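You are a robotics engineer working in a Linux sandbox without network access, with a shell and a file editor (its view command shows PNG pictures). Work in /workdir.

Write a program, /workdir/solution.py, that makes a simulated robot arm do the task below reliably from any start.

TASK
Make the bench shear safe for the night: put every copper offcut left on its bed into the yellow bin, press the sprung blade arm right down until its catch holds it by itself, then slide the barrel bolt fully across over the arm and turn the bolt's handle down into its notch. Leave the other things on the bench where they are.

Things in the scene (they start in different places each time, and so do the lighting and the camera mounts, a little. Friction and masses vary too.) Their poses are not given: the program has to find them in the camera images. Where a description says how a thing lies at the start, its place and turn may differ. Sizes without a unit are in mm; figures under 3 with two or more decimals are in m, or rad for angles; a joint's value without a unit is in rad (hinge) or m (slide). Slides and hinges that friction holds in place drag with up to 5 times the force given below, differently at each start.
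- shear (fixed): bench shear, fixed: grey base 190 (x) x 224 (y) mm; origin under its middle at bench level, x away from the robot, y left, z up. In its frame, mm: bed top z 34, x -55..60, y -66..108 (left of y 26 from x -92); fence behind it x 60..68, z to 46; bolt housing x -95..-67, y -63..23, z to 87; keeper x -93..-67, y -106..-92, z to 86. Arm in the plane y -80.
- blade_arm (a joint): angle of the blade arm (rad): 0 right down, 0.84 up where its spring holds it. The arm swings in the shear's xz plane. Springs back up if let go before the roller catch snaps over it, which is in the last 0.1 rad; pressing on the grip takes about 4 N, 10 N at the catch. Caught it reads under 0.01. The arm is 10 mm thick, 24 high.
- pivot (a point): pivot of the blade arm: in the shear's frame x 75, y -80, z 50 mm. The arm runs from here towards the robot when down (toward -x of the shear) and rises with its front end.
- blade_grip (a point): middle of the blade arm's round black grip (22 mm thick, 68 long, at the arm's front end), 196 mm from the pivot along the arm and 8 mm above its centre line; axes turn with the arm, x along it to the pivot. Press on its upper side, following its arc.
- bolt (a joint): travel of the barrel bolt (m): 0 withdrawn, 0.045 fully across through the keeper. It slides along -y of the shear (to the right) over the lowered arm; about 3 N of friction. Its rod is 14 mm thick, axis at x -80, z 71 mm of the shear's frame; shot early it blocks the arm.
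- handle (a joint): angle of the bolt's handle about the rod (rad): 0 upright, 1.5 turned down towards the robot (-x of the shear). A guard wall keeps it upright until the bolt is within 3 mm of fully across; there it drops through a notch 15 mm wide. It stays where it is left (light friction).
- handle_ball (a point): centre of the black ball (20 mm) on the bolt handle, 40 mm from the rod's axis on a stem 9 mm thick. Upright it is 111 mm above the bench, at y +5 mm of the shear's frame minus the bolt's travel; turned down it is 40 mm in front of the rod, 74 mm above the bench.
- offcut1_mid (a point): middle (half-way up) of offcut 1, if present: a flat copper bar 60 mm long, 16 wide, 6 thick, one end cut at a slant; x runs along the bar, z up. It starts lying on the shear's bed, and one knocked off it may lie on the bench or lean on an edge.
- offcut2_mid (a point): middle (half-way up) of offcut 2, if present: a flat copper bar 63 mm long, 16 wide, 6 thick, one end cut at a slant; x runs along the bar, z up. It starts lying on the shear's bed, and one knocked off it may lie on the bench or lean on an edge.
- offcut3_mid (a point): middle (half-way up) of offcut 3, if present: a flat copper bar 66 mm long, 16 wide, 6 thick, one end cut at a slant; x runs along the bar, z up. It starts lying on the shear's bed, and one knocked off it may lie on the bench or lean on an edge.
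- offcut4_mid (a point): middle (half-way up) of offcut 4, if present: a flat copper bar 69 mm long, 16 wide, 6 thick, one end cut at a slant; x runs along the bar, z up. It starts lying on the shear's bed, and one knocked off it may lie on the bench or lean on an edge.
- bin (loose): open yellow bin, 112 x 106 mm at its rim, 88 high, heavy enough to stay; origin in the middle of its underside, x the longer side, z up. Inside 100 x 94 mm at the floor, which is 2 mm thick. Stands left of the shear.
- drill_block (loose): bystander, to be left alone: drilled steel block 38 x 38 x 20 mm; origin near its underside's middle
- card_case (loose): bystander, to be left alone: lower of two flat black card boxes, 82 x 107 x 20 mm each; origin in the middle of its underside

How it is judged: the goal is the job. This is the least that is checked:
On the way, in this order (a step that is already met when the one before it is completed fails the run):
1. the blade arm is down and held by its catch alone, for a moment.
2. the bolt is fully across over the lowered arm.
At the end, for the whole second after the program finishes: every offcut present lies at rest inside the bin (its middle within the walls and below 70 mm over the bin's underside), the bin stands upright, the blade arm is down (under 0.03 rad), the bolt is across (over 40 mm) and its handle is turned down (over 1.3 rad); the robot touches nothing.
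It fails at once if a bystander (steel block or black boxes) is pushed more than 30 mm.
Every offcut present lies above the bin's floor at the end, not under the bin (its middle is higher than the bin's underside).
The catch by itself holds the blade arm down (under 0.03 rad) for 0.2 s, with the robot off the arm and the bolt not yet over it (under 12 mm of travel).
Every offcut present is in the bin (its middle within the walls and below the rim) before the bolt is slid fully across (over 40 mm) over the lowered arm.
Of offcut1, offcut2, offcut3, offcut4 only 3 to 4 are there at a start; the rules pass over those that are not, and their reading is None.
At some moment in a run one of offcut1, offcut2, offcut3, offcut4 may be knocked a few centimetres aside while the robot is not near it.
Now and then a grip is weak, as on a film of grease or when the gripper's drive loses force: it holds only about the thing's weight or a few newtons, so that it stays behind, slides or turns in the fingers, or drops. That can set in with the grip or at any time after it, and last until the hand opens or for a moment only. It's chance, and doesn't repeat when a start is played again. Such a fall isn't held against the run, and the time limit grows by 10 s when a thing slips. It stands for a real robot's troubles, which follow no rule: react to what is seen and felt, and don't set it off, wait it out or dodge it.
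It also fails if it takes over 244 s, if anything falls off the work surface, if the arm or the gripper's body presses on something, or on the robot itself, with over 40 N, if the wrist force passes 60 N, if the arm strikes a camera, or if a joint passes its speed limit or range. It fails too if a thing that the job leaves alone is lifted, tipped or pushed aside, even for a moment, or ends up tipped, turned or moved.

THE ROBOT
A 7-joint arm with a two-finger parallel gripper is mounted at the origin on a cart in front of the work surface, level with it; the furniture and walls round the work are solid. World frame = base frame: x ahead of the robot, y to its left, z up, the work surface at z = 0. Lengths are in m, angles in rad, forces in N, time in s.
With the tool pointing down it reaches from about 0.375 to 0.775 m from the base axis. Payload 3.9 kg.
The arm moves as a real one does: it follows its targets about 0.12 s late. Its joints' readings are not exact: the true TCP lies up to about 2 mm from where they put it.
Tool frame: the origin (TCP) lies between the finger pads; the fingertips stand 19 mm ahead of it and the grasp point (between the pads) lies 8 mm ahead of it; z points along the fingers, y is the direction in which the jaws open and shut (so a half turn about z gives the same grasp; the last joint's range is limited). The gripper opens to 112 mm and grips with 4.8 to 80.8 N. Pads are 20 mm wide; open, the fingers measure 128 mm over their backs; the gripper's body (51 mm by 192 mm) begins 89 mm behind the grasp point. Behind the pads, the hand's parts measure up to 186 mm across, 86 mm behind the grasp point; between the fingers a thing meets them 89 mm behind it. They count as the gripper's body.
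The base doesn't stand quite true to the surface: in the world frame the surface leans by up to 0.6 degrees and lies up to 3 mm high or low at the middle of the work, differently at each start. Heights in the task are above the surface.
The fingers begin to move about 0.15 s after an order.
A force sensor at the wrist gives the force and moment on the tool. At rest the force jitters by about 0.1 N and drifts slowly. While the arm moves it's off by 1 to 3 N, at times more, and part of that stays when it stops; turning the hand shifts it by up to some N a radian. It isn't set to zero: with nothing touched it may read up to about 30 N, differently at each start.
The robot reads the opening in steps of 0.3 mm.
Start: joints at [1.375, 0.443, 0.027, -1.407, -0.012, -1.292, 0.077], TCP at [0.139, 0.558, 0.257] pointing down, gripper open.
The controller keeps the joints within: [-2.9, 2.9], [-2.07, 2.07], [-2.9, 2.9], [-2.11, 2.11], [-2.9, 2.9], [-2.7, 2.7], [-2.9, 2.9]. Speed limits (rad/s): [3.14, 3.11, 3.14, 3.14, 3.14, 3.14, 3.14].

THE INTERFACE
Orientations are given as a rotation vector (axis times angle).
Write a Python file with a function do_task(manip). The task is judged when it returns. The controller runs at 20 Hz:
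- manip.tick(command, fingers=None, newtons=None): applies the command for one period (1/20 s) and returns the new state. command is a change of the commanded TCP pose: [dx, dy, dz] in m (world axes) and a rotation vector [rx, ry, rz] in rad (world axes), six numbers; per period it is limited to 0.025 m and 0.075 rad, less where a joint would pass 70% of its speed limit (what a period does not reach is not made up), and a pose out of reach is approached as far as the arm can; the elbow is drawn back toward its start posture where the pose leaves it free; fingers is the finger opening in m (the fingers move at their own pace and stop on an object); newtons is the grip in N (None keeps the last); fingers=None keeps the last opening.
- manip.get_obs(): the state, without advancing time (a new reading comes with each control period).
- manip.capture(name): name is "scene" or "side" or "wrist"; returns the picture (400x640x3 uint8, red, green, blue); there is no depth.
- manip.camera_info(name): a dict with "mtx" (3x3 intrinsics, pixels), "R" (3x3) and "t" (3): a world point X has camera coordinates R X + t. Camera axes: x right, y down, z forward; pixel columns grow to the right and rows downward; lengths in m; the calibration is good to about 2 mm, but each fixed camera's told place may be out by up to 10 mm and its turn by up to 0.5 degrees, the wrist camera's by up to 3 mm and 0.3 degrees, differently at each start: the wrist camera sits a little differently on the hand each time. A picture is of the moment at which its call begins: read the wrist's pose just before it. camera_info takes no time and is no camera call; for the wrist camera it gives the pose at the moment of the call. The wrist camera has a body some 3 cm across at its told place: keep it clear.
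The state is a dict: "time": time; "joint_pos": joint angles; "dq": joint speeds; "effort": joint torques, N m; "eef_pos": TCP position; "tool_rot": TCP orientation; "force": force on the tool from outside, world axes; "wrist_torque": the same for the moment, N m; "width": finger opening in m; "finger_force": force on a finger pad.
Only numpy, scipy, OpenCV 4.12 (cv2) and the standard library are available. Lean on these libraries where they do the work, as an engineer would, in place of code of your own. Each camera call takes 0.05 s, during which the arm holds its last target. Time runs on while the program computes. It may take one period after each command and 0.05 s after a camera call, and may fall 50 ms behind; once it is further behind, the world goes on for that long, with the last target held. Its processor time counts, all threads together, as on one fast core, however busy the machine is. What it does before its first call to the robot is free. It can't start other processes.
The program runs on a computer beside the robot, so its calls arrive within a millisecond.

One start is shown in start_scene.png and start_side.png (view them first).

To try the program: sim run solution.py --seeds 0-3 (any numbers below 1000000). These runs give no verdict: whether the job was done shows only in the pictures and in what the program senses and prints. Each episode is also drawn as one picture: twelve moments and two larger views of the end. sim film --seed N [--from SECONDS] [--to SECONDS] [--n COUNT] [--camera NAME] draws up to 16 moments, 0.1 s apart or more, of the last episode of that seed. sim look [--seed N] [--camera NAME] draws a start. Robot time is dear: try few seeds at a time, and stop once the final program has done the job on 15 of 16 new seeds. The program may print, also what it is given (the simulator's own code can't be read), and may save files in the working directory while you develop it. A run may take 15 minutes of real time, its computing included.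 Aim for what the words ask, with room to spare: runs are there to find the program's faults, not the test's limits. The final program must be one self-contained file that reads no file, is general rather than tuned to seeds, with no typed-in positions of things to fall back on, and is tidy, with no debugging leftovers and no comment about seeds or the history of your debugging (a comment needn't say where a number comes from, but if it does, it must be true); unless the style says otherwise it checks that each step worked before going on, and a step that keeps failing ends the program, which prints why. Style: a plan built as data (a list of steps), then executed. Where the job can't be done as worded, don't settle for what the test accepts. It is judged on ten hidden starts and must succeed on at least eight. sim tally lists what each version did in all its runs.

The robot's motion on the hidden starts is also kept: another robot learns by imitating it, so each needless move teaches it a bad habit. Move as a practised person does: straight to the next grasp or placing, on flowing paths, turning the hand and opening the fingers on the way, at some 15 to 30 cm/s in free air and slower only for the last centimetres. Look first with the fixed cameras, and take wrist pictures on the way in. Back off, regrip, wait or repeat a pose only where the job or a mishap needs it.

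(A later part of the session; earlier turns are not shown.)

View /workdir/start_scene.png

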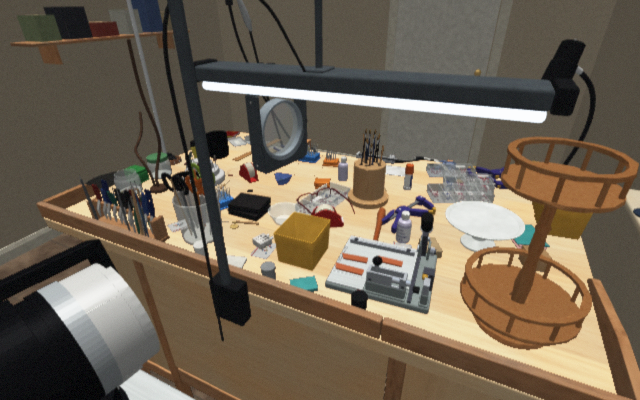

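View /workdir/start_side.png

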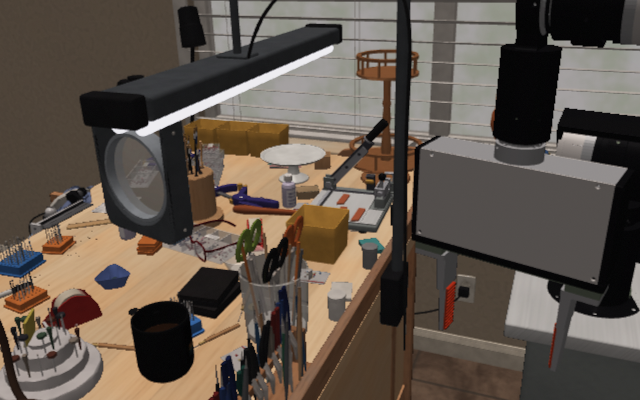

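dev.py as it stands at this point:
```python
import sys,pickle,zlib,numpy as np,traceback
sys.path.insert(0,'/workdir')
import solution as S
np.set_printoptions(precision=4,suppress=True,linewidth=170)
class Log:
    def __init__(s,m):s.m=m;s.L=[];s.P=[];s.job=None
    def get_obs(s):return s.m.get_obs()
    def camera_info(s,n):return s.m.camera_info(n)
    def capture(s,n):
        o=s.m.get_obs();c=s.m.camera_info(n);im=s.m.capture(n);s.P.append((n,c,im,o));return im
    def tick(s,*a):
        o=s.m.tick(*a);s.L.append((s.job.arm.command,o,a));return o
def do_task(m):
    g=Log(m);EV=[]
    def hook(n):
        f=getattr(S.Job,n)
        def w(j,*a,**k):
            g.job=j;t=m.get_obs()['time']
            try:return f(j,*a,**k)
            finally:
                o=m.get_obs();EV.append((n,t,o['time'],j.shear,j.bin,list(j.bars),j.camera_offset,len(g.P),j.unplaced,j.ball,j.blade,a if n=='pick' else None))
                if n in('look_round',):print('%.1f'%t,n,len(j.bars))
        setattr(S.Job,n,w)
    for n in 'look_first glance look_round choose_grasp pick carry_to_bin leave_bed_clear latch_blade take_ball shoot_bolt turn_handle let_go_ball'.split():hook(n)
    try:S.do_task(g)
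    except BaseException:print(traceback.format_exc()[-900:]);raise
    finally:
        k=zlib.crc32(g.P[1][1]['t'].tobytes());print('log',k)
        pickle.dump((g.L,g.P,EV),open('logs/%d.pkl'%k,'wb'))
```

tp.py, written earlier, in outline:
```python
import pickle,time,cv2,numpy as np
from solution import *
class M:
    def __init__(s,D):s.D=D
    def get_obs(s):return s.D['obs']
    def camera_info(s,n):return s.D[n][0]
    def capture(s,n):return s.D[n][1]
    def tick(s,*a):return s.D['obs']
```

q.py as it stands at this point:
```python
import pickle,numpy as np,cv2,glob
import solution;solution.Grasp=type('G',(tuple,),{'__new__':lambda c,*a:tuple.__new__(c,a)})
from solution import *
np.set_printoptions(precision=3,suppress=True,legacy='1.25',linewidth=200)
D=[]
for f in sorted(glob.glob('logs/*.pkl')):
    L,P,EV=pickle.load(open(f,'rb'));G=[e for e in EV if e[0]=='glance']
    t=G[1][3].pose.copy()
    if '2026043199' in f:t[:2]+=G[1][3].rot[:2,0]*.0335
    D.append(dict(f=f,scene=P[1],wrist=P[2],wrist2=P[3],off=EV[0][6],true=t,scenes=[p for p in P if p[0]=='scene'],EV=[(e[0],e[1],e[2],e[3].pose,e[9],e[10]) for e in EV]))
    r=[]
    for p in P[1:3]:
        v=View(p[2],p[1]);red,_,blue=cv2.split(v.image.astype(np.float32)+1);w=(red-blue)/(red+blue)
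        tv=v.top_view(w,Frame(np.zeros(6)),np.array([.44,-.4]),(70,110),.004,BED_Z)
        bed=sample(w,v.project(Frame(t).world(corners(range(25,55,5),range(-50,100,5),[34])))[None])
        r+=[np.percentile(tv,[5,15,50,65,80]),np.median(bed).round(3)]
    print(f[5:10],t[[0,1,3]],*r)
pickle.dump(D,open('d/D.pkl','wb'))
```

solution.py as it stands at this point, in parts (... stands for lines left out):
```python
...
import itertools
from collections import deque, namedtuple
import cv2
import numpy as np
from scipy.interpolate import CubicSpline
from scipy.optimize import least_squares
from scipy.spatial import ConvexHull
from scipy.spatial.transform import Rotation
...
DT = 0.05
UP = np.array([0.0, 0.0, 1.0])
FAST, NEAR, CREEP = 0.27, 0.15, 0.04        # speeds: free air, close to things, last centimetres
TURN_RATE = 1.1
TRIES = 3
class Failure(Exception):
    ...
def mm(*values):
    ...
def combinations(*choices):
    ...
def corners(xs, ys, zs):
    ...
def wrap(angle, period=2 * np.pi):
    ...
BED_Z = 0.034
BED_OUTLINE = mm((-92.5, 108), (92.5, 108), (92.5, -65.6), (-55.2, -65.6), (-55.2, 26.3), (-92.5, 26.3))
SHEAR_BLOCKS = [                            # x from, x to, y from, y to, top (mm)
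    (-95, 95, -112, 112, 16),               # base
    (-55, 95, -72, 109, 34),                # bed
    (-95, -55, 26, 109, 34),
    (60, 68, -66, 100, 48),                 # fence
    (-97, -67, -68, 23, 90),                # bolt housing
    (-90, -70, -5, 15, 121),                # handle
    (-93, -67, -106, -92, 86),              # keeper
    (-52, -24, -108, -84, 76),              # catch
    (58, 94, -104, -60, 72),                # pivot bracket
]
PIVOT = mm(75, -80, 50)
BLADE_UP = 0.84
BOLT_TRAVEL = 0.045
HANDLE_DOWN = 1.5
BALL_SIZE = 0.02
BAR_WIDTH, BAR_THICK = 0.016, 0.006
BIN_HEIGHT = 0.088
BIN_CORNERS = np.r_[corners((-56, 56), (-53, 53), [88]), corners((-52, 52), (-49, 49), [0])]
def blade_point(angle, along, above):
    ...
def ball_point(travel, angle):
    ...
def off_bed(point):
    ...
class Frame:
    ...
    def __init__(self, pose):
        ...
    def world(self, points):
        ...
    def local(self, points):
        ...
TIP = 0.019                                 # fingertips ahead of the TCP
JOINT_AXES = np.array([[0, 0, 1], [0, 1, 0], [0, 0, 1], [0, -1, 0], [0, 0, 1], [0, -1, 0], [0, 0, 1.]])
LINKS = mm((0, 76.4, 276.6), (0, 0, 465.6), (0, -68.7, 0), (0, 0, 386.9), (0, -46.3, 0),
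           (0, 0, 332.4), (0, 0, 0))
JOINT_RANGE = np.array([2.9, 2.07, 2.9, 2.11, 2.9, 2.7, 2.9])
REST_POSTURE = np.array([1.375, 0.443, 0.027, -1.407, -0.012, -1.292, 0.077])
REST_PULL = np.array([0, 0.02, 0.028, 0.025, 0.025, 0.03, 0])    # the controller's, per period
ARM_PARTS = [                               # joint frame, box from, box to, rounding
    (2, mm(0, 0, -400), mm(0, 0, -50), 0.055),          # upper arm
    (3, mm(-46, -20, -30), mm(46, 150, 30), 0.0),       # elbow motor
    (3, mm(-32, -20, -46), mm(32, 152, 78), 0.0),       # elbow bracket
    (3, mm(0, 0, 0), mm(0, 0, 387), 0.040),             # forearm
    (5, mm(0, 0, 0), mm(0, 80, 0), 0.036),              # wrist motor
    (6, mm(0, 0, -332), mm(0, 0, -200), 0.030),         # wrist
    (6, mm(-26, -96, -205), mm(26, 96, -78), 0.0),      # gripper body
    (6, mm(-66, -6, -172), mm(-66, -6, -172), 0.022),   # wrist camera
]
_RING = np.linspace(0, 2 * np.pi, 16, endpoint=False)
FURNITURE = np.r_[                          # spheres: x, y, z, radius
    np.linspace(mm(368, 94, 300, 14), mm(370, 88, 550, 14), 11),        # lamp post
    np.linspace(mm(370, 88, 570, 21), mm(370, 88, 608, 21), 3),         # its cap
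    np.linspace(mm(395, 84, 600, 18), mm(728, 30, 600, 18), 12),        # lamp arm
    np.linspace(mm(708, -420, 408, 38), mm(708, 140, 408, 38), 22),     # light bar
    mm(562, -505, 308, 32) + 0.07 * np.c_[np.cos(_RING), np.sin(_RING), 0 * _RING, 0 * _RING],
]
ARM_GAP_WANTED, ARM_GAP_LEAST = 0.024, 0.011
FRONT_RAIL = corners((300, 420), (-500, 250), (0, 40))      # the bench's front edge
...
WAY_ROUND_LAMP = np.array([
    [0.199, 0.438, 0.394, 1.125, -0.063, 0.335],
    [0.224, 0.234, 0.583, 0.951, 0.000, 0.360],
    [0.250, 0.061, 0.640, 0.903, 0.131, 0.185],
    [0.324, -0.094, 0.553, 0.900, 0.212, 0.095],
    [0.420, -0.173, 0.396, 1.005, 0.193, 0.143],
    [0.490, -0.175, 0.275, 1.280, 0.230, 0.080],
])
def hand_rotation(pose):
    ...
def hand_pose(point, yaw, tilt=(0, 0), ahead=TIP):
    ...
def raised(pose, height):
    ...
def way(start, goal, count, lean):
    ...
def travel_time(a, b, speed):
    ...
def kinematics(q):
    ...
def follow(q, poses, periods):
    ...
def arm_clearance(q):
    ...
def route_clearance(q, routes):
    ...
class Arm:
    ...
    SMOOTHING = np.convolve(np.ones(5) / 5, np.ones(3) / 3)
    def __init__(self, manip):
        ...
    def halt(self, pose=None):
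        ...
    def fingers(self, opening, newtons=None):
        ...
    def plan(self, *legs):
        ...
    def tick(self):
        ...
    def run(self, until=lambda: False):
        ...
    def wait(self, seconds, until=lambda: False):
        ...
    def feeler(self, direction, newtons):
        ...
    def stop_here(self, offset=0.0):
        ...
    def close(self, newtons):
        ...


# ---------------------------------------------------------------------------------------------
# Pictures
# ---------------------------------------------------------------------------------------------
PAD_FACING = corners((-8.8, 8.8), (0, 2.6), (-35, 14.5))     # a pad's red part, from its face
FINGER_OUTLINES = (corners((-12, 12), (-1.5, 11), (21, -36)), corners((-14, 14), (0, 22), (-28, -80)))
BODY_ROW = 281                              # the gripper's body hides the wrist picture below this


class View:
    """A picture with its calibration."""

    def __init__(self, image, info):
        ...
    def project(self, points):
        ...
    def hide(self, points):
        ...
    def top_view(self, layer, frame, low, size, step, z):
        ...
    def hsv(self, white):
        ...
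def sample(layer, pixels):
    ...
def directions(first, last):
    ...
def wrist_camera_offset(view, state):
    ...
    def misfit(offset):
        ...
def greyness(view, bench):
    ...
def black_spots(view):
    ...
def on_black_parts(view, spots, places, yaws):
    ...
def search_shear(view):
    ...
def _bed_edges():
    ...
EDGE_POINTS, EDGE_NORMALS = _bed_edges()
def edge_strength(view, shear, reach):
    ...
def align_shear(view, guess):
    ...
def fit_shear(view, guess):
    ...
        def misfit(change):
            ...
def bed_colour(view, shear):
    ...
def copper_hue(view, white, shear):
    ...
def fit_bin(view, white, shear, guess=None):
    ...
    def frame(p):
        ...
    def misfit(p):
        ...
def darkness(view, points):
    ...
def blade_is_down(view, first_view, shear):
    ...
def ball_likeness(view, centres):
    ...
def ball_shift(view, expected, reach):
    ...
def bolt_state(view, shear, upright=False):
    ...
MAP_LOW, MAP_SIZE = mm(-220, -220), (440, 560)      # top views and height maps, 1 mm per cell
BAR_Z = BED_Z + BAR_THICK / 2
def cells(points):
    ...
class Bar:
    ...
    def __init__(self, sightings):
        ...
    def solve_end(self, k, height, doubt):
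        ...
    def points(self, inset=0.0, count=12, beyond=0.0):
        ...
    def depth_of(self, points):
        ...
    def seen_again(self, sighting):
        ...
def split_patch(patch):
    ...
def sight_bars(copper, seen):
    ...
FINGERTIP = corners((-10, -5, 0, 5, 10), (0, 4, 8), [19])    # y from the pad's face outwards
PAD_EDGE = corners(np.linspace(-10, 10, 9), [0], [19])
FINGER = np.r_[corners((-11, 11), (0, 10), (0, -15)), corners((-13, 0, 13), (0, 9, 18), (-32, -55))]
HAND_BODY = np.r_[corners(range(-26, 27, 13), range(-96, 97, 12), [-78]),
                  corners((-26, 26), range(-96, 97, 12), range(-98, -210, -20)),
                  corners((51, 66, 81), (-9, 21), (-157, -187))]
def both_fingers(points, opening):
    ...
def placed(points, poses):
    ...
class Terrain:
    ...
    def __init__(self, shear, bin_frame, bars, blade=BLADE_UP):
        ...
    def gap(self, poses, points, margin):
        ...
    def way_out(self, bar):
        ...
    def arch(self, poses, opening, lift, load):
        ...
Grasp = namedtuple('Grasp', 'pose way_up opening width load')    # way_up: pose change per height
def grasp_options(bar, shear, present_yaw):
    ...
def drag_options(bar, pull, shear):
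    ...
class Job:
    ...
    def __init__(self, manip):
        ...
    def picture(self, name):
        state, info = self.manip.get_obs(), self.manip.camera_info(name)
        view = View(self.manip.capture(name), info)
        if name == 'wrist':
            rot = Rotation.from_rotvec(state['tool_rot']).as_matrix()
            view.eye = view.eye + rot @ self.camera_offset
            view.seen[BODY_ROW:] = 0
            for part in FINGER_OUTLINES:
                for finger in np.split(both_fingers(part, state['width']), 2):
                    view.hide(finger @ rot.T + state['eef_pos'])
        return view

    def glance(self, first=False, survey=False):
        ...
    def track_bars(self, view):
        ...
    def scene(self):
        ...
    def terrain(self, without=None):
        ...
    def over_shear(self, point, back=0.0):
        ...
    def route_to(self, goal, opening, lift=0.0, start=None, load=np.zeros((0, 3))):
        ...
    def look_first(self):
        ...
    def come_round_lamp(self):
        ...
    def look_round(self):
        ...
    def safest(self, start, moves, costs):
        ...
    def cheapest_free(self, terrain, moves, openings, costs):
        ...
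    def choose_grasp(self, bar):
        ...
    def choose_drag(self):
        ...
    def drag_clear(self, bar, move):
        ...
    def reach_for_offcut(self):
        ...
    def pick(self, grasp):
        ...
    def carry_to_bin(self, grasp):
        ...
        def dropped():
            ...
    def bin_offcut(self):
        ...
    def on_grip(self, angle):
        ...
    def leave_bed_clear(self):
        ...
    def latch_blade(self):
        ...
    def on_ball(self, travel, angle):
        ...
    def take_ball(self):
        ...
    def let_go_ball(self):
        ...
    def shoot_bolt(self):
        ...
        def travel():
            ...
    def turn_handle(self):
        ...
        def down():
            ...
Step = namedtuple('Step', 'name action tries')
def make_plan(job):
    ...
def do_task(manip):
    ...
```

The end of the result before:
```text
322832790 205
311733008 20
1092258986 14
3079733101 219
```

```bash
cd /workdir && sim run dev.py --seeds 205,20 | grep -v drawn; python3 an.py 311733008 | grep -e min -e glance -e pick;  python3 an.py 322832790 | grep -e min -e glance -e pick
```

View /workdir/d/a.png

```text
seed 205: ran (41.41 s, 0.06 s of it while the program computed)
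  peaks (forces smoothed over 0.04 s; joint_speed as a share of its limit): {'wrist_N': 25.38, 'joint_speed': 0.34}
  printed:
    18.8 look_round 1
    24.0 look_round 1
    Done: offcuts binned, blade arm latched, bolt across, handle down.
    log 322832790
seed 20: ran (38.0 s, 0.05 s of it while the program computed)
  peaks (forces smoothed over 0.04 s; joint_speed as a share of its limit): {'wrist_N': 19.71, 'joint_speed': 0.33}
  printed:
    bin offcut 3 (if there is one): the offcut slipped out of the fingers
    bin offcut 4 (if there is one): the offcut slipped out of the fingers
    Done: offcuts binned, blade arm latched, bolt across, handle down.
    log 311733008
2 run
min clear 0.022327332916548277 5.75 gaps []
   3.6 glance [ 558.5 -207.2    1.3   20.4    0.4   -0.9] 0 [[-30.0, -10.0, 37.0], [18.0, -8.0, 37.0], [5.0, 67.0, 37.0], [-47.0, 69.0, 37.0]]
   4.2 glance [ 558.5 -207.4    0.9   20.6    0.9   -1.5] 0 [[-30.0, -10.0, 37.0], [18.0, -7.0, 37.0], [5.0, 67.0, 37.0], [-47.0, 68.0, 37.0]]
   5.5 glance [ 560.6 -208.4    0.5   18.9    0.7   -1.5] 0 [[-47.0, 68.0, 37.0], [-30.0, -10.0, 37.0], [18.0, -7.0, 37.0], [5.0, 67.0, 37.0]]
pick 5.65 6.80 [1.5 0. ] 0.84 [ 514.2 -153.7   55.8 1741.2  197.1   33.9   30. ]
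   9.3 glance [ 561.  -209.    -0.    20.2    0.6   -1.5] 0 [[-30.0, -10.0, 37.0], [18.0, -7.0, 37.0], [5.0, 67.0, 37.0]]
pick 9.45 10.60 [1.5 0. ] 0.84 [ 564.2 -146.2   55.6 1519.3  249.7  -12.9   30. ]
   13.3 glance [ 560.3 -208.7    0.3   20.3   -0.3   -1.7] 0 [[-30.0, -10.0, 37.0], [18.0, -7.0, 37.0]]
pick 13.45 14.55 [1.5 0. ] 0.84 [ 530.7 -212.1   54.9 1463.3   99.4  -10.7   30. ]
   15.6 glance [ 560.1 -208.8    0.4   19.4   -1.5   -2.2] 0 [[18.0, -7.0, 37.0], [-30.0, -10.0, 37.0]]
pick 15.75 17.20 [1.5 0. ] 0.84 [ 530.6 -211.1   54.6 1463.4   49.7   -5.4   30. ]
   20.2 glance [ 560.  -209.2    0.4   17.5   -1.9   -2.9] 0 [[18.0, -7.0, 37.0]]
pick 20.35 21.50 [1.5 0. ] 0.84 [ 578.2 -216.9   54.7 1684.3   49.7    5.7   30. ]
   22.6 glance [ 559.9 -209.2    0.6   17.3   -2.7   -4. ] 0 [[14.0, -6.0, 37.0]]
   23.1 glance [ 559.9 -209.2    0.8   17.4   -3.7   -5.4] 0 [[14.0, -6.0, 37.0]]
pick 23.20 24.65 [1.5 0. ] 0.84 [ 573.7 -215.9   55.2 1696.8   49.6    6.3   30. ]
   27.5 glance [ 560.3 -209.3    0.7   18.6   -3.9   -5.5] 0 []
   27.9 glance [ 559.5 -209.2    0.1   19.5   -4.2   -5.6] 0 []
   32.1 glance [ 558.6 -207.7    0.2   18.9   -4.6   -5.9] 0 []
min clear 0.02137077774017373 25.8583 gaps []
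   3.6 glance [ 569.5 -220.4    1.8 -156.4    0.5   -1.6] 0 [[-30.0, -10.0, 37.0], [15.0, -3.0, 37.0], [2.0, 69.0, 37.0], [-46.0, 74.0, 37.0]]
   4.1 glance [ 569.5 -220.1    1.5 -158.     0.7   -2.7] 0 [[-30.0, -10.0, 37.0], [15.0, -3.0, 37.0], [2.0, 69.0, 37.0], [-46.0, 74.0, 37.0]]
   5.5 glance [ 570.8 -220.4   -0.5 -156.3    0.6   -2.6] 0 [[-30.0, -10.0, 37.0], [15.0, -3.0, 37.0], [2.0, 69.0, 37.0], [-46.0, 74.0, 37.0]]
pick 5.60 6.75 [3. 0.] 0.84 [ 537.  -136.8   55.3 1556.2  300.    -4.4   30. ]
   9.7 glance [ 570.9 -221.5   -0.8 -156.6    0.6   -2.6] 0 [[1.0, 74.0, 37.0], [-30.0, -10.0, 37.0], [15.0, -3.0, 37.0]]
   10.2 glance [ 570.5 -220.8   -0.3 -156.9    0.7   -2.9] 0 [[2.0, 69.0, 37.0], [-30.0, -10.0, 37.0], [15.0, -3.0, 37.0]]
   10.7 glance [ 570.5 -220.9   -0.3 -157.1    0.6   -3. ] 0 [[2.0, 69.0, 37.0], [-30.0, -10.0, 37.0], [15.0, -3.0, 37.0]]
pick 10.80 12.35 [3. 0.] 0.84 [ 582.7 -156.4   55.1 1518.8  199.7  -10.4   30. ]
   15.5 glance [ 570.1 -221.1   -0.7 -158.     0.    -3.7] 1 [[-30.0, -10.0, 37.0]]
pick 15.65 16.75 [3. 0.] 0.84 [ 538.5 -226.9   53.4 1429.    49.5   -7.1   30. ]
   20.0 glance [ 570.1 -221.4    0.8 -158.9   -0.3   -4.1] 1 []
   20.4 glance [ 569.9 -220.8    0.4 -158.3   -0.5   -4.6] 0 [[50.0, -29.0, 37.0]]
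   24.6 glance [ 569.5 -220.7    0.3 -157.1   -0.8   -4.9] 0 [[35.0, -14.0, 37.0]]
   25.0 glance [ 569.8 -220.5    0.3 -157.2   -0.5   -5.6] 0 [[35.0, -14.0, 37.0]]
   26.0 glance [ 569.9 -221.    -0.7 -158.5   -0.6   -5.6] 0 [[35.0, -14.0, 37.0]]
pick 26.16 27.61 [3. 0.] 0.84 [ 601.3 -240.5   53.8 1345.8   -8.9  -39.    23. ]
   30.9 glance [ 570.2 -221.5    0.8 -157.2   -1.    -5.9] 0 []
   31.2 glance [ 569.7 -221.3    0.7 -157.1   -0.8   -6.2] 0 []
   35.5 glance [ 568.8 -220.    -0.9 -160.3   -1.8   -6.7] 0 []
```

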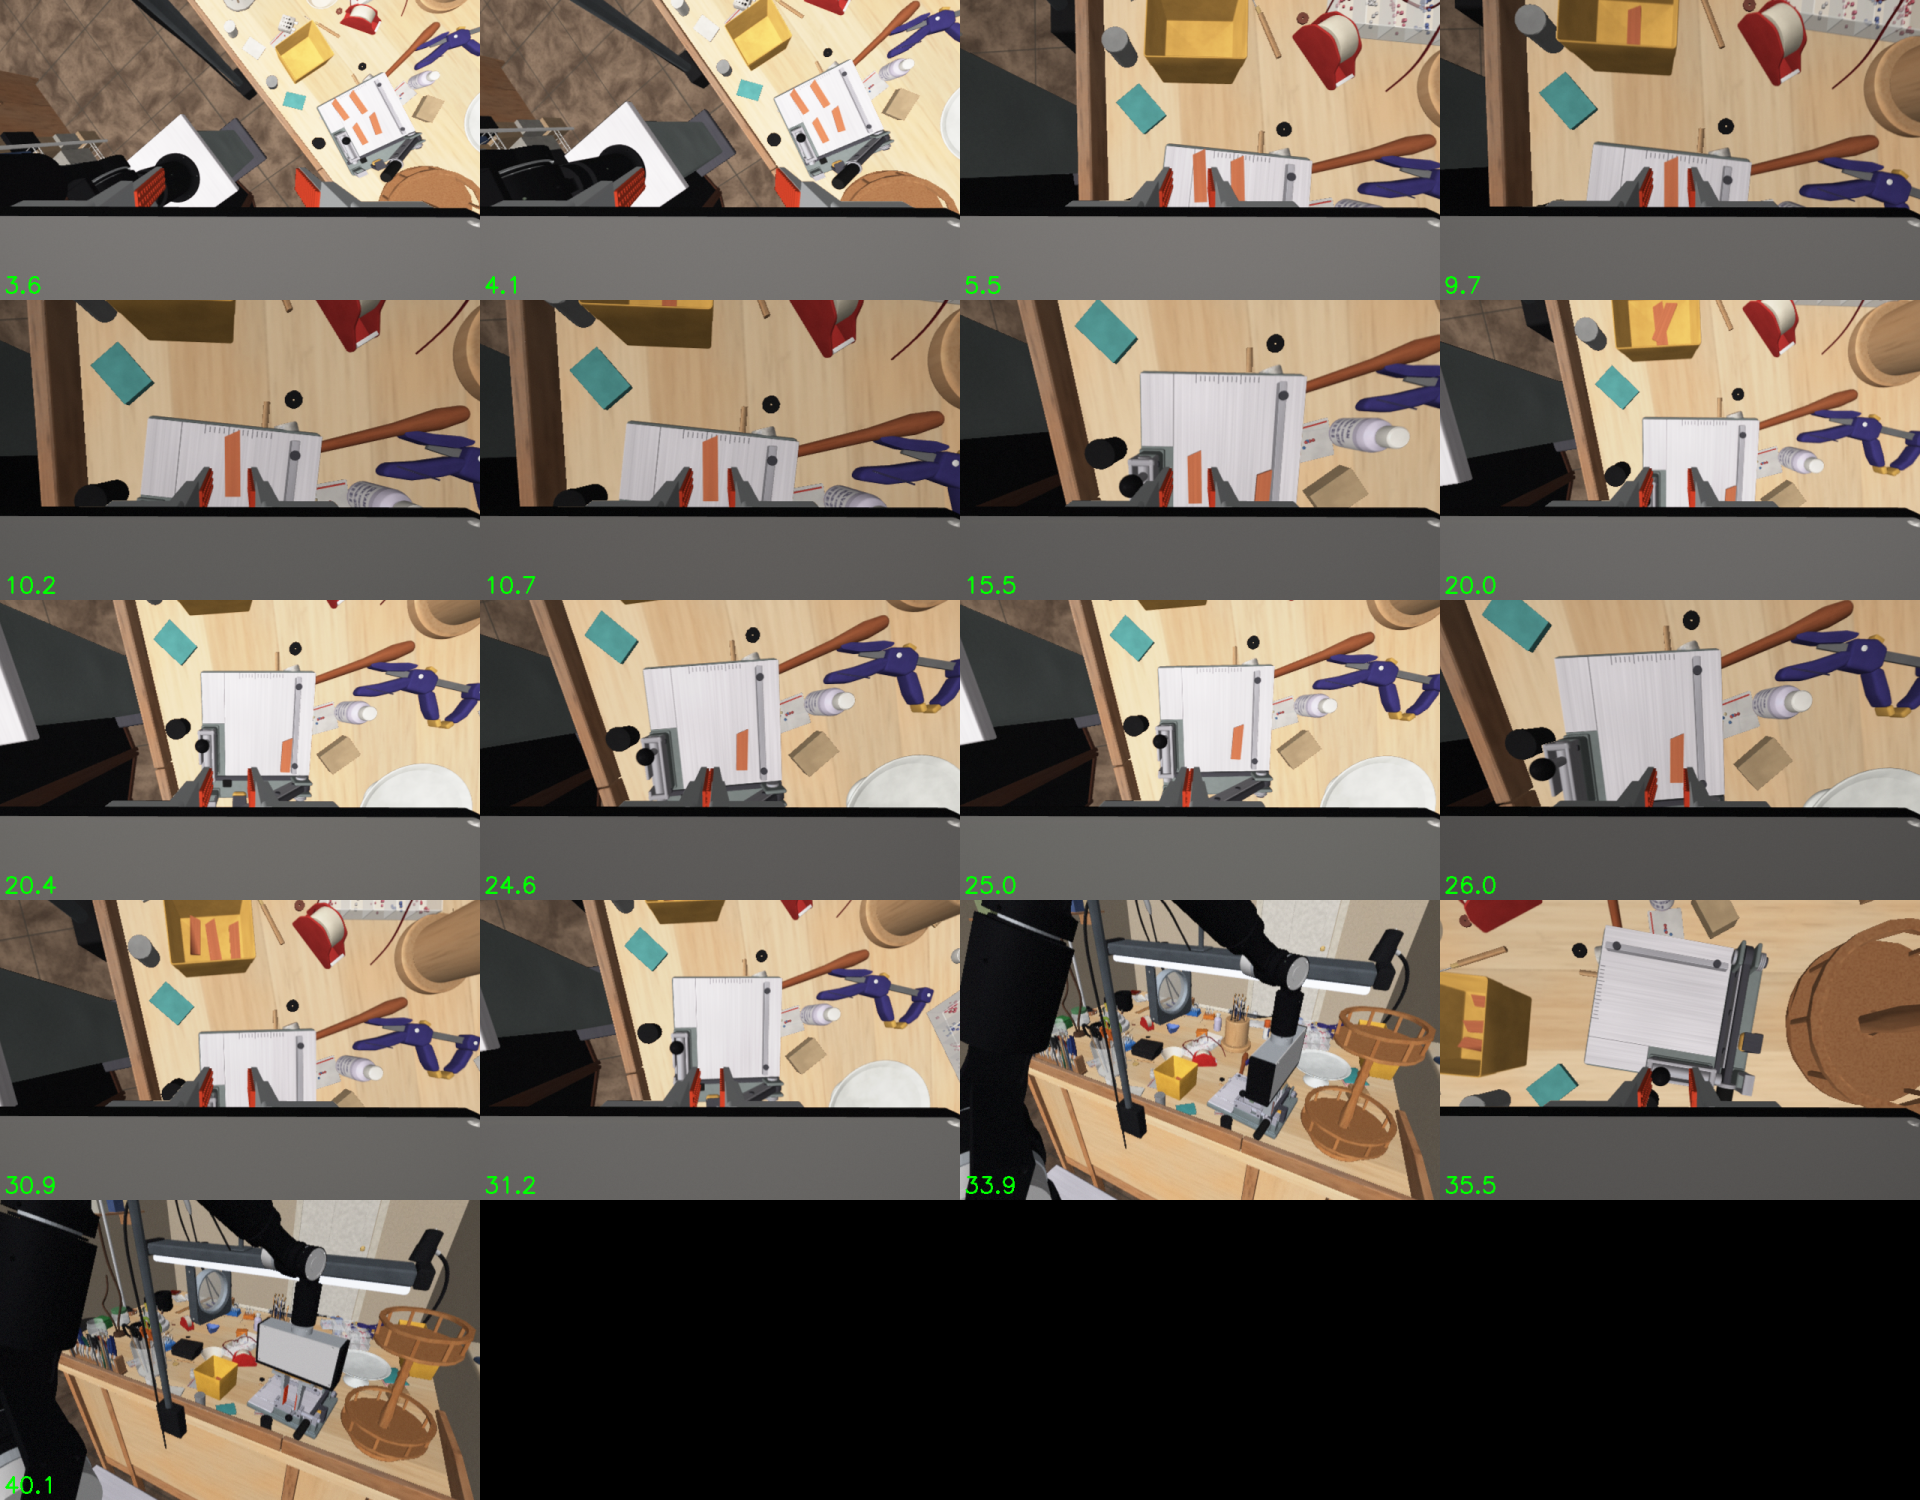

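```bash
cd /workdir && python3 an.py 311733008 14.3 15.1; python3 an.py 311733008 16.7 17.4 2; python3 an.py 311733008 21.2 22.0; python3 an.py 311733008 24.2 24.8 2; python3 - <<'EOF'
import pickle,glob,numpy as np
R=[]
for f in glob.glob('/workdir/d/D.pkl'):
  for d in pickle.load(open(f,'rb')):
    im=d['wrist'][2].max(2);R.append([260+int(np.argmax(im[260:300,c-8:c+8].mean(1)<0.35*im[255:262,c-8:c+8].mean())) for c in(320,)])
print(np.ravel(R))
R=[]
for f in glob.glob('/workdir/st/*.pkl'):
    im=pickle.load(open(f,'rb'))['wrist'][1].astype(float).max(2);p=im[262:300,290:350].mean(1);R.append(262+int(np.argmax(p<(p[:5].mean()+p.min())/2)))
print(sorted(R))
EOF
```

```text
min clear 0.022327332916548277 5.75 gaps []
14.30 [-29.2  -0.8  36.5] err [-0.2 -0.1 -0.8] F [0. 0. 0.] w 30.0 ff 0.0 cl 37
14.35 [-29.2  -0.7  36.5] err [-0.2 -0.2 -0.7] F [ 0.3  0.  -0.1] w 30.0 ff 0.0 cl 37
14.40 [-29.2  -0.7  36.4] err [-0.2 -0.2 -0.6] F [ 0.3 -0.1  0.1] w 27.4 ff 0.0 cl 37
14.45 [-29.2  -0.7  36.3] err [-0.1 -0.2 -0.6] F [ 0.2 -0.   0.2] w 22.2 ff 0.0 cl 37
14.50 [-29.3  -0.6  36.2] err [-0.1 -0.3 -0.5] F [-0.6  0.4  0.4] w 16.4 ff 0.0 cl 38
14.55 [-29.3  -0.6  36.2] err [-0.1 -0.3 -0.5] F [-0.2  0.1  2.3] w 15.4 ff 25.0 cl 38
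14.60 [-29.2  -0.6  36.2] err [-0.1 -0.3 -0.4] F [-0.6  0.4  4. ] w 15.4 ff 25.0 cl 38
14.65 [-29.2  -0.6  36.2] err [-0.1 -0.2  0.1] F [-0.8  0.5  5.3] w 15.4 ff 25.0 cl 38
14.70 [-29.2  -0.7  36.2] err [-0.2 -0.2  1.6] F [-1.   0.9  6.4] w 15.4 ff 25.0 cl 38
14.75 [-29.2  -0.7  36.1] err [-0.2 -0.2  4.6] F [ 0.9 -0.3 -0.5] w 15.9 ff 5.9 cl 38
14.80 [-30.3  -0.2  36.8] err [ 0.9 -0.7  8.5] F [ 0.7 -0.8 -1.7] w 15.9 ff 2.9 cl 38
14.85 [-32.4   0.8  39.4] err [ 3.  -1.6 11.8] F [-0.7  0.1 -1.2] w 15.4 ff 2.5 cl 38
14.90 [-33.4   1.3  44.7] err [ 4.  -1.6 13.4] F [-0.8 -0.  -1.3] w 6.3 ff 0.0 cl 38
14.95 [-32.8   1.3  52.1] err [ 3.8  0.4 13.2] F [-0.  -0.6 -0.3] w 2.1 ff 0.0 cl 38
15.00 [-31.7   1.4  60.2] err [ 3.4  4.4 11.6] F [ 0.4 -0.6  0.1] w 0.8 ff 0.0 cl 38
15.05 [-30.5   1.6  67.3] err [2.4 4.1 5. ] F [ 0.2 -0.2  1.6] w 0.5 ff 0.0 cl 37
15.10 [-29.5   2.1  71.9] err [1.5 3.6 2. ] F [-0.  -0.1  0.4] w 0.5 ff 0.0 cl 37
min clear 0.022327332916548277 5.75 gaps []
16.70 [-29.3  -0.8  36.9] err [-0.  -0.1 -1.8] F [0. 0. 0.] w 30.0 ff 0.0 cl 26
16.80 [-29.3  -0.7  35.3] err [-0.1 -0.1 -1.6] F [ 0.  -0.   0.3] w 30.0 ff 0.0 cl 27
16.90 [-29.3  -0.8  34.9] err [-0.1 -0.1 -2.4] F [-2.5  2.2 16.3] w 30.0 ff 8.1 cl 27
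17.00 [-29.3  -0.8  34.9] err [-0.   0.   0.6] F [-3.1  2.4 16.8] w 30.0 ff 8.4 cl 27
17.10 [-28.7  -0.9  34.9] err [-0.6  0.1  0.6] F [ 2.8 -0.1 13.4] w 22.4 ff 6.6 cl 27
17.20 [-28.6  -0.9  34.9] err [-0.6  0.1  0.6] F [ 2.4 -0.5 14. ] w 15.7 ff 25.1 cl 27
17.30 [-28.6  -0.9  34.9] err [-0.6  0.1  1.1] F [ 1.7 -0.1 14.6] w 15.7 ff 25.2 cl 27
17.40 [-28.7  -0.8  35. ] err [-0.6  0.1  5.5] F [ 3.2 -1.   8.1] w 15.7 ff 25.1 cl 27
min clear 0.022327332916548277 5.75 gaps []
21.20 [18.2 -7.1 36.1] err [-0.2 -0.  -0.9] F [0. 0. 0.] w 30.0 ff 0.0 cl 30
21.25 [18.2 -7.1 36.1] err [-0.2  0.  -0.9] F [ 0.2  0.  -0.1] w 30.0 ff 0.0 cl 30
21.30 [18.2 -7.2 36.1] err [-0.2  0.1 -0.9] F [0.3 0.  0.1] w 30.0 ff 0.0 cl 30
21.35 [18.1 -7.2 36.1] err [-0.1  0.1 -0.9] F [-0.  -0.1  0. ] w 27.4 ff 0.0 cl 30
21.40 [18.1 -7.3 36.1] err [-0.1  0.2 -0.9] F [ 0.1 -0.1  0.1] w 22.2 ff 0.0 cl 30
21.45 [18.1 -7.3 36.1] err [-0.1  0.2 -0.9] F [ 0.  -0.1 -0. ] w 16.4 ff 0.0 cl 30
21.50 [18.1 -7.3 36.1] err [-0.1  0.2 -0.9] F [ 0.1  0.1 -0. ] w 15.4 ff 25.0 cl 30
21.55 [18.1 -7.4 36.1] err [-0.   0.3 -0.9] F [ 0.1  0.  -0.2] w 15.4 ff 25.0 cl 30
21.60 [18.  -7.4 36.1] err [-0.   0.3 -0.4] F [ 0.2  0.1 -0.3] w 15.4 ff 25.0 cl 30
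21.65 [18.  -7.4 36.1] err [0.  0.3 1.1] F [ 0.1 -0.  -0.5] w 15.4 ff 25.0 cl 30
21.70 [18.  -7.5 36.1] err [0.  0.3 4.1] F [ 0.6 -0.3 -0.5] w 15.9 ff 6.8 cl 30
21.75 [16.5 -6.9 36.3] err [ 1.4 -0.2  8.5] F [ 0.3 -0.4 -1.9] w 15.9 ff 4.7 cl 30
21.80 [14.2 -6.2 38.2] err [ 3.7 -0.9 12.5] F [-0.3 -0.1 -2.5] w 15.7 ff 4.5 cl 29
21.85 [13.4 -6.  43.2] err [ 4.4 -0.5 14.5] F [ 0.3 -0.2 -0.9] w 7.8 ff 0.0 cl 29
21.90 [14.  -6.4 50.5] err [ 3.7  1.8 14.2] F [-0.9 -0.3 -0.1] w 2.6 ff 0.0 cl 29
21.95 [14.8 -6.1 58.9] err [ 2.8  5.6 12.6] F [-0.5 -0.8  0.2] w 1.0 ff 0.0 cl 29
22.00 [15.8 -5.  66.4] err [2.  4.5 5.6] F [-0.2 -0.9  1.9] w 0.5 ff 0.0 cl 28
min clear 0.022327332916548277 5.75 gaps []
24.25 [13.5 -6.7 35.3] err [ 0.2  0.6 -1.5] F [0. 0. 0.] w 30.0 ff 0.0 cl 29
24.35 [13.5 -6.8 34.7] err [ 0.2  0.6 -2.1] F [-1.3  2.5 12.9] w 30.0 ff 6.3 cl 29
24.45 [13.5 -6.8 34.7] err [0.  0.  0.7] F [-1.4  2.5 13.4] w 30.0 ff 6.6 cl 29
24.55 [13.6 -6.8 34.7] err [-0.1  0.1  0.6] F [ 1.7  0.4 11. ] w 22.4 ff 5.5 cl 29
24.65 [13.6 -6.8 34.7] err [-0.1  0.1  0.6] F [ 1.3  0.2 11.2] w 15.7 ff 25.1 cl 29
24.75 [13.6 -6.8 34.7] err [-0.1  0.1  1.1] F [ 1.2  0.2 11.3] w 15.7 ff 25.2 cl 29
[262 260 285 293 260 260 260 260 260 260 260 262 261 260 260 260]
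[273, 274, 274, 275, 276, 276, 277, 277, 277, 278, 278, 279, 279, 279, 279, 280, 280, 281, 281, 282, 282, 282, 282, 282, 282, 283, 283, 283, 284, 284, 284, 284, 285, 285, 285, 285, 286, 286, 286, 287, 287, 288, 288, 288, 289, 289, 290, 290]
```

```bash
cd /workdir && cat > q.py <<'EOF'
import pickle,glob,numpy as np
from solution import *
from tp import M
R=[]
for f in glob.glob('/workdir/st/*.pkl'):
    D=pickle.load(open(f,'rb'));j=Job(M(D));j.camera_offset=wrist_camera_offset(j.picture('wrist'),D['obs']);v=j.picture('wrist')
    im=v.image.astype(float).max(2);p=im[262:300,290:350].mean(1);r=262+int(np.argmax(p<(p[:5].mean()+p.min())/2))
    R.append(v.project(Rotation.from_rotvec(D['obs']['tool_rot']).apply(mm(26,0,-78))+D['obs']['eef_pos'])[1]-r)
print(np.round(sorted(R),1))
EOF
python3 q.py
```

```text
[-23.3 -23.2 -23.2 -23.1 -22.7 -22.6 -22.6 -22.5 -22.5 -22.4 -22.3 -22.3 -22.2 -22.2 -22.1 -22.  -21.9 -21.9 -21.8 -21.7 -21.7 -21.7 -21.7 -21.6 -21.5 -21.4 -21.3 -21.2
 -21.2 -21.2 -21.2 -21.1 -21.  -20.9 -20.8 -20.7 -20.7 -20.6 -20.3 -20.2 -20.2 -20.2 -20.2 -20.  -19.9 -19.8 -19.7 -19.4]
```

```bash
cd /workdir && sed -i 's/mm(26,0,-78)/mm(22,0,-80)/' q.py && python3 q.py | head -c 200; echo; python3 q.py | tail -c 60
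```

```text
[-9.4 -9.1 -9.1 -8.8 -8.8 -8.8 -8.6 -8.6 -8.3 -8.3 -8.2 -8.2 -8.1 -8.1 -8.1 -8.  -8.  -7.9 -7.9 -7.9 -7.7 -7.6 -7.6 -7.6 -7.5 -7.5 -7.4 -7.4 -7.3 -7.2 -7.2 -7.  -7.
 -7.  -6.9 -6.8 -6.8 -6.7 -6.6 -6.4
6.8 -6.7 -6.6 -6.4 -6.4 -6.2 -6.2 -6.1 -6.  -5.8 -5.8 -5.4]
```

```bash
cd /workdir && cat > e24.py <<'EOF'
exec(open('ed.py').read())
between("BODY_ROW = 281","\n","BODY_EDGE = mm(21, 0, -81)                  # the gripper's body hides the wrist picture below this")
rep("view.seen[BODY_ROW:] = 0","view.seen[int(view.project(rot @ BODY_EDGE + state['eef_pos'])[1]):] = 0")
save()
EOF
python3 e24.py; sed -i 's/mm(22,0,-80)/BODY_EDGE/' q.py; python3 q.py; sim run solution.py --seeds 300-303
```

```text
[-5.1 -4.8 -4.8 -4.6 -4.6 -4.4 -4.3 -4.3 -4.2 -4.  -4.  -4.  -3.8 -3.8 -3.8 -3.8 -3.8 -3.7 -3.6 -3.5 -3.4 -3.4 -3.3 -3.3 -3.3 -3.3 -3.2 -3.1 -3.1 -3.  -3.  -2.8 -2.7
 -2.7 -2.7 -2.5 -2.5 -2.5 -2.4 -2.3 -2.2 -2.1 -1.9 -1.8 -1.8 -1.7 -1.5 -1.1]
seed 300: ran (60.85 s)
  peaks (forces smoothed over 0.04 s; joint_speed as a share of its limit): {'wrist_N': 33.66, 'joint_speed': 0.32}
  printed:
    bin offcut 2 (if there is one): the fingers did not close on the offcut
    bin offcut 2 (if there is one): the fingers did not close on the offcut
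    An offcut that was lost from sight shows nowhere outside the bin.
    bin offcut 4 (if there is one): there is no room for the hand at an offcut
    bin offcut 4 (if there is one): there is no room for the hand at an offcut
    bin offcut 4 (if there is one): there is no room for the hand at an offcut
    bin offcut 4 (if there is one): there is no room for the hand at an offcut
    bin offcut 4 (if there is one): there is no room for the hand at an offcut
    Stopped: could not bin offcut 4 (if there is one).
seed 301: ran (33.15 s)
  peaks (forces smoothed over 0.04 s; joint_speed as a share of its limit): {'wrist_N': 23.32, 'joint_speed': 0.32}
  printed:
    Done: offcuts binned, blade arm latched, bolt across, handle down.
seed 302: ran (29.25 s)
  peaks (forces smoothed over 0.04 s; joint_speed as a share of its limit): {'wrist_N': 20.85, 'joint_speed': 0.33}
  printed:
    Done: offcuts binned, blade arm latched, bolt across, handle down.
seed 303: ran (34.2 s)
  peaks (forces smoothed over 0.04 s; joint_speed as a share of its limit): {'wrist_N': 20.21, 'joint_speed': 0.34}
  printed:
    Done: offcuts binned, blade arm latched, bolt across, handle down.
seed 300 drawn, picture: /workdir/pics/film_104_300.png
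seed 301 drawn, picture: /workdir/pics/film_104_301.png
seed 302 drawn, picture: /workdir/pics/film_104_302.png
seed 303 drawn, picture: /workdir/pics/film_104_303.png
4 run
```

```bash
cd /workdir && sim run dev.py --seeds 300 | grep -v drawn | tee d/o.txt; python3 an.py $(grep ' log ' d/o.txt | awk '{print $2}') | grep -v choose
```

View /workdir/d/a.png

```text
seed 300: ran (42.0 s, 0.05 s of it while the program computed)
  peaks (forces smoothed over 0.04 s; joint_speed as a share of its limit): {'wrist_N': 31.5, 'joint_speed': 0.32}
  printed:
    4.6 look_round 4
    bin offcut 2 (if there is one): the fingers did not close on the offcut
    An offcut that was lost from sight shows nowhere outside the bin.
    14.2 look_round 2
    make sure the bed is clear: there is no room for the hand at an offcut
    make sure the bed is clear: there is no room for the hand at an offcut
    make sure the bed is clear: there is no room for the hand at an offcut
    Stopped: could not make sure the bed is clear.
    log 2376286240
1 run
min clear 0.022219175080766717 19.6 gaps []
look_first 0.00 0.15 [0. 0.] 0.84 
   3.6 glance [ 567.6 -203.9    0.6 -124.4    0.4   -0.7] 0 [[-28.0, -4.0, 37.0], [16.0, -7.0, 37.0], [-43.0, 75.0, 37.0], [101.0, 250.0, 3.0]]
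   4.2 glance [ 567.3 -203.6    0.2 -125.3    0.7   -1.3] 1 [[-28.0, -4.0, 37.0], [16.0, -7.0, 37.0], [-43.0, 75.0, 37.0]]
   4.8 glance [ 567.4 -203.6   -1.4 -125.3    0.7   -1.5] 1 [[16.0, -6.0, 37.0], [-43.0, 75.0, 37.0], [-28.0, -4.0, 37.0]]
   5.2 glance [ 567.1 -203.6   -1.3 -124.8    1.    -1.8] 1 [[-28.0, -4.0, 37.0], [16.0, -7.0, 37.0], [-43.0, 75.0, 37.0]]
   5.7 glance [ 567.  -203.6   -1.5 -128.3    0.7   -2.2] 0 [[-28.0, -4.0, 37.0], [16.0, -6.0, 37.0], [-43.0, 75.0, 37.0], [129.0, 85.0, 3.0]]
   6.1 glance [ 567.6 -204.2   -1.3 -124.5    0.7   -2.5] 0 [[-43.0, 75.0, 37.0], [-28.0, -4.0, 37.0], [16.0, -6.0, 37.0], [129.0, 85.0, 3.0]]
look_round 4.60 6.25 [0. 0.] 0.84 
   7.0 glance [ 567.5 -203.9   -0.9 -123.3    1.    -2.6] 0 [[-43.0, 75.0, 37.0], [-28.0, -4.0, 37.0], [16.0, -6.0, 37.0], [129.0, 85.0, 3.0]]
pick 7.10 8.20 [0. 0.] 0.84 [ 533.4 -128.7   54.7 1438.1  247.8  -33.1   30. ]
carry_to_bin 8.20 9.90 [0. 0.] 0.84 
   11.9 glance [ 567.5 -203.9   -0.9 -123.3    1.    -2.6] 0 [[-28.0, -4.0, 37.0], [16.0, -6.0, 37.0], [129.0, 85.0, 3.0]]
pick 12.05 13.80 [0. 0.] 0.84 [ 708.7 -139.6   21.5  579.6  328.6 -502.    41.2]
   15.2 glance [ 567.  -204.2   -2.2 -125.5    0.9   -2.9] 1 [[16.0, -7.0, 37.0], [-28.0, -4.0, 37.0]]
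   15.6 glance [ 567.  -203.7   -1.8 -125.5    1.1   -3.3] 1 [[-28.0, -4.0, 37.0], [16.0, -7.0, 37.0]]
   15.9 glance [ 567.2 -203.7   -2.4 -125.     1.7   -4.7] 1 [[-28.0, -4.0, 37.0], [16.0, -7.0, 37.0]]
   16.4 glance [ 567.4 -204.3   -1.3 -126.6    1.5   -5.2] 1 [[-28.0, -4.0, 37.0], [16.0, -7.0, 37.0]]
look_round 14.15 16.55 [0. 0.] 0.84 
   17.3 glance [ 567.  -203.9   -1.5 -125.     1.3   -5.9] 0 [[-28.0, -4.0, 37.0], [16.0, -7.0, 37.0]]
pick 17.45 18.95 [0. 0.] 0.84 [ 538.2 -205.7   52.6 1416.    49.4   -7.7   30. ]
carry_to_bin 18.95 20.95 [0. 0.] 0.84 
   22.4 glance [ 567.  -204.    -2.2 -126.2    0.8   -6.5] 0 [[16.0, -7.0, 37.0]]
pick 22.50 23.65 [0. 0.] 0.84 [ 581.8 -214.4   52.6 1505.1   99.8   -6.6   30. ]
carry_to_bin 23.65 25.65 [0. 0.] 0.84 
   26.9 glance [ 567.5 -203.9   -1.4 -125.4    0.9   -6.6] 0 []
   27.2 glance [ 567.2 -203.6   -2.  -125.2    1.    -6.9] 0 [[129.0, 217.0, 3.0]]
leave_bed_clear 25.65 31.60 [0. 0.] 0.84 
   31.6 glance [ 566.8 -203.5   -2.1 -124.3    0.8   -7.1] 0 [[129.0, 217.0, 3.0]]
   31.8 glance [ 566.8 -203.5   -2.  -124.6    0.6   -7.4] 0 [[129.0, 217.0, 3.0]]
leave_bed_clear 31.60 36.15 [0. 0.] 0.84 
   36.1 glance [ 566.8 -203.5   -2.  -124.9    0.4   -7.7] 0 [[129.0, 217.0, 3.0]]
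   36.3 glance [ 566.8 -203.5   -2.  -124.7    0.1   -8. ] 0 [[129.0, 217.0, 3.0]]
leave_bed_clear 36.15 40.70 [0. 0.] 0.84
```

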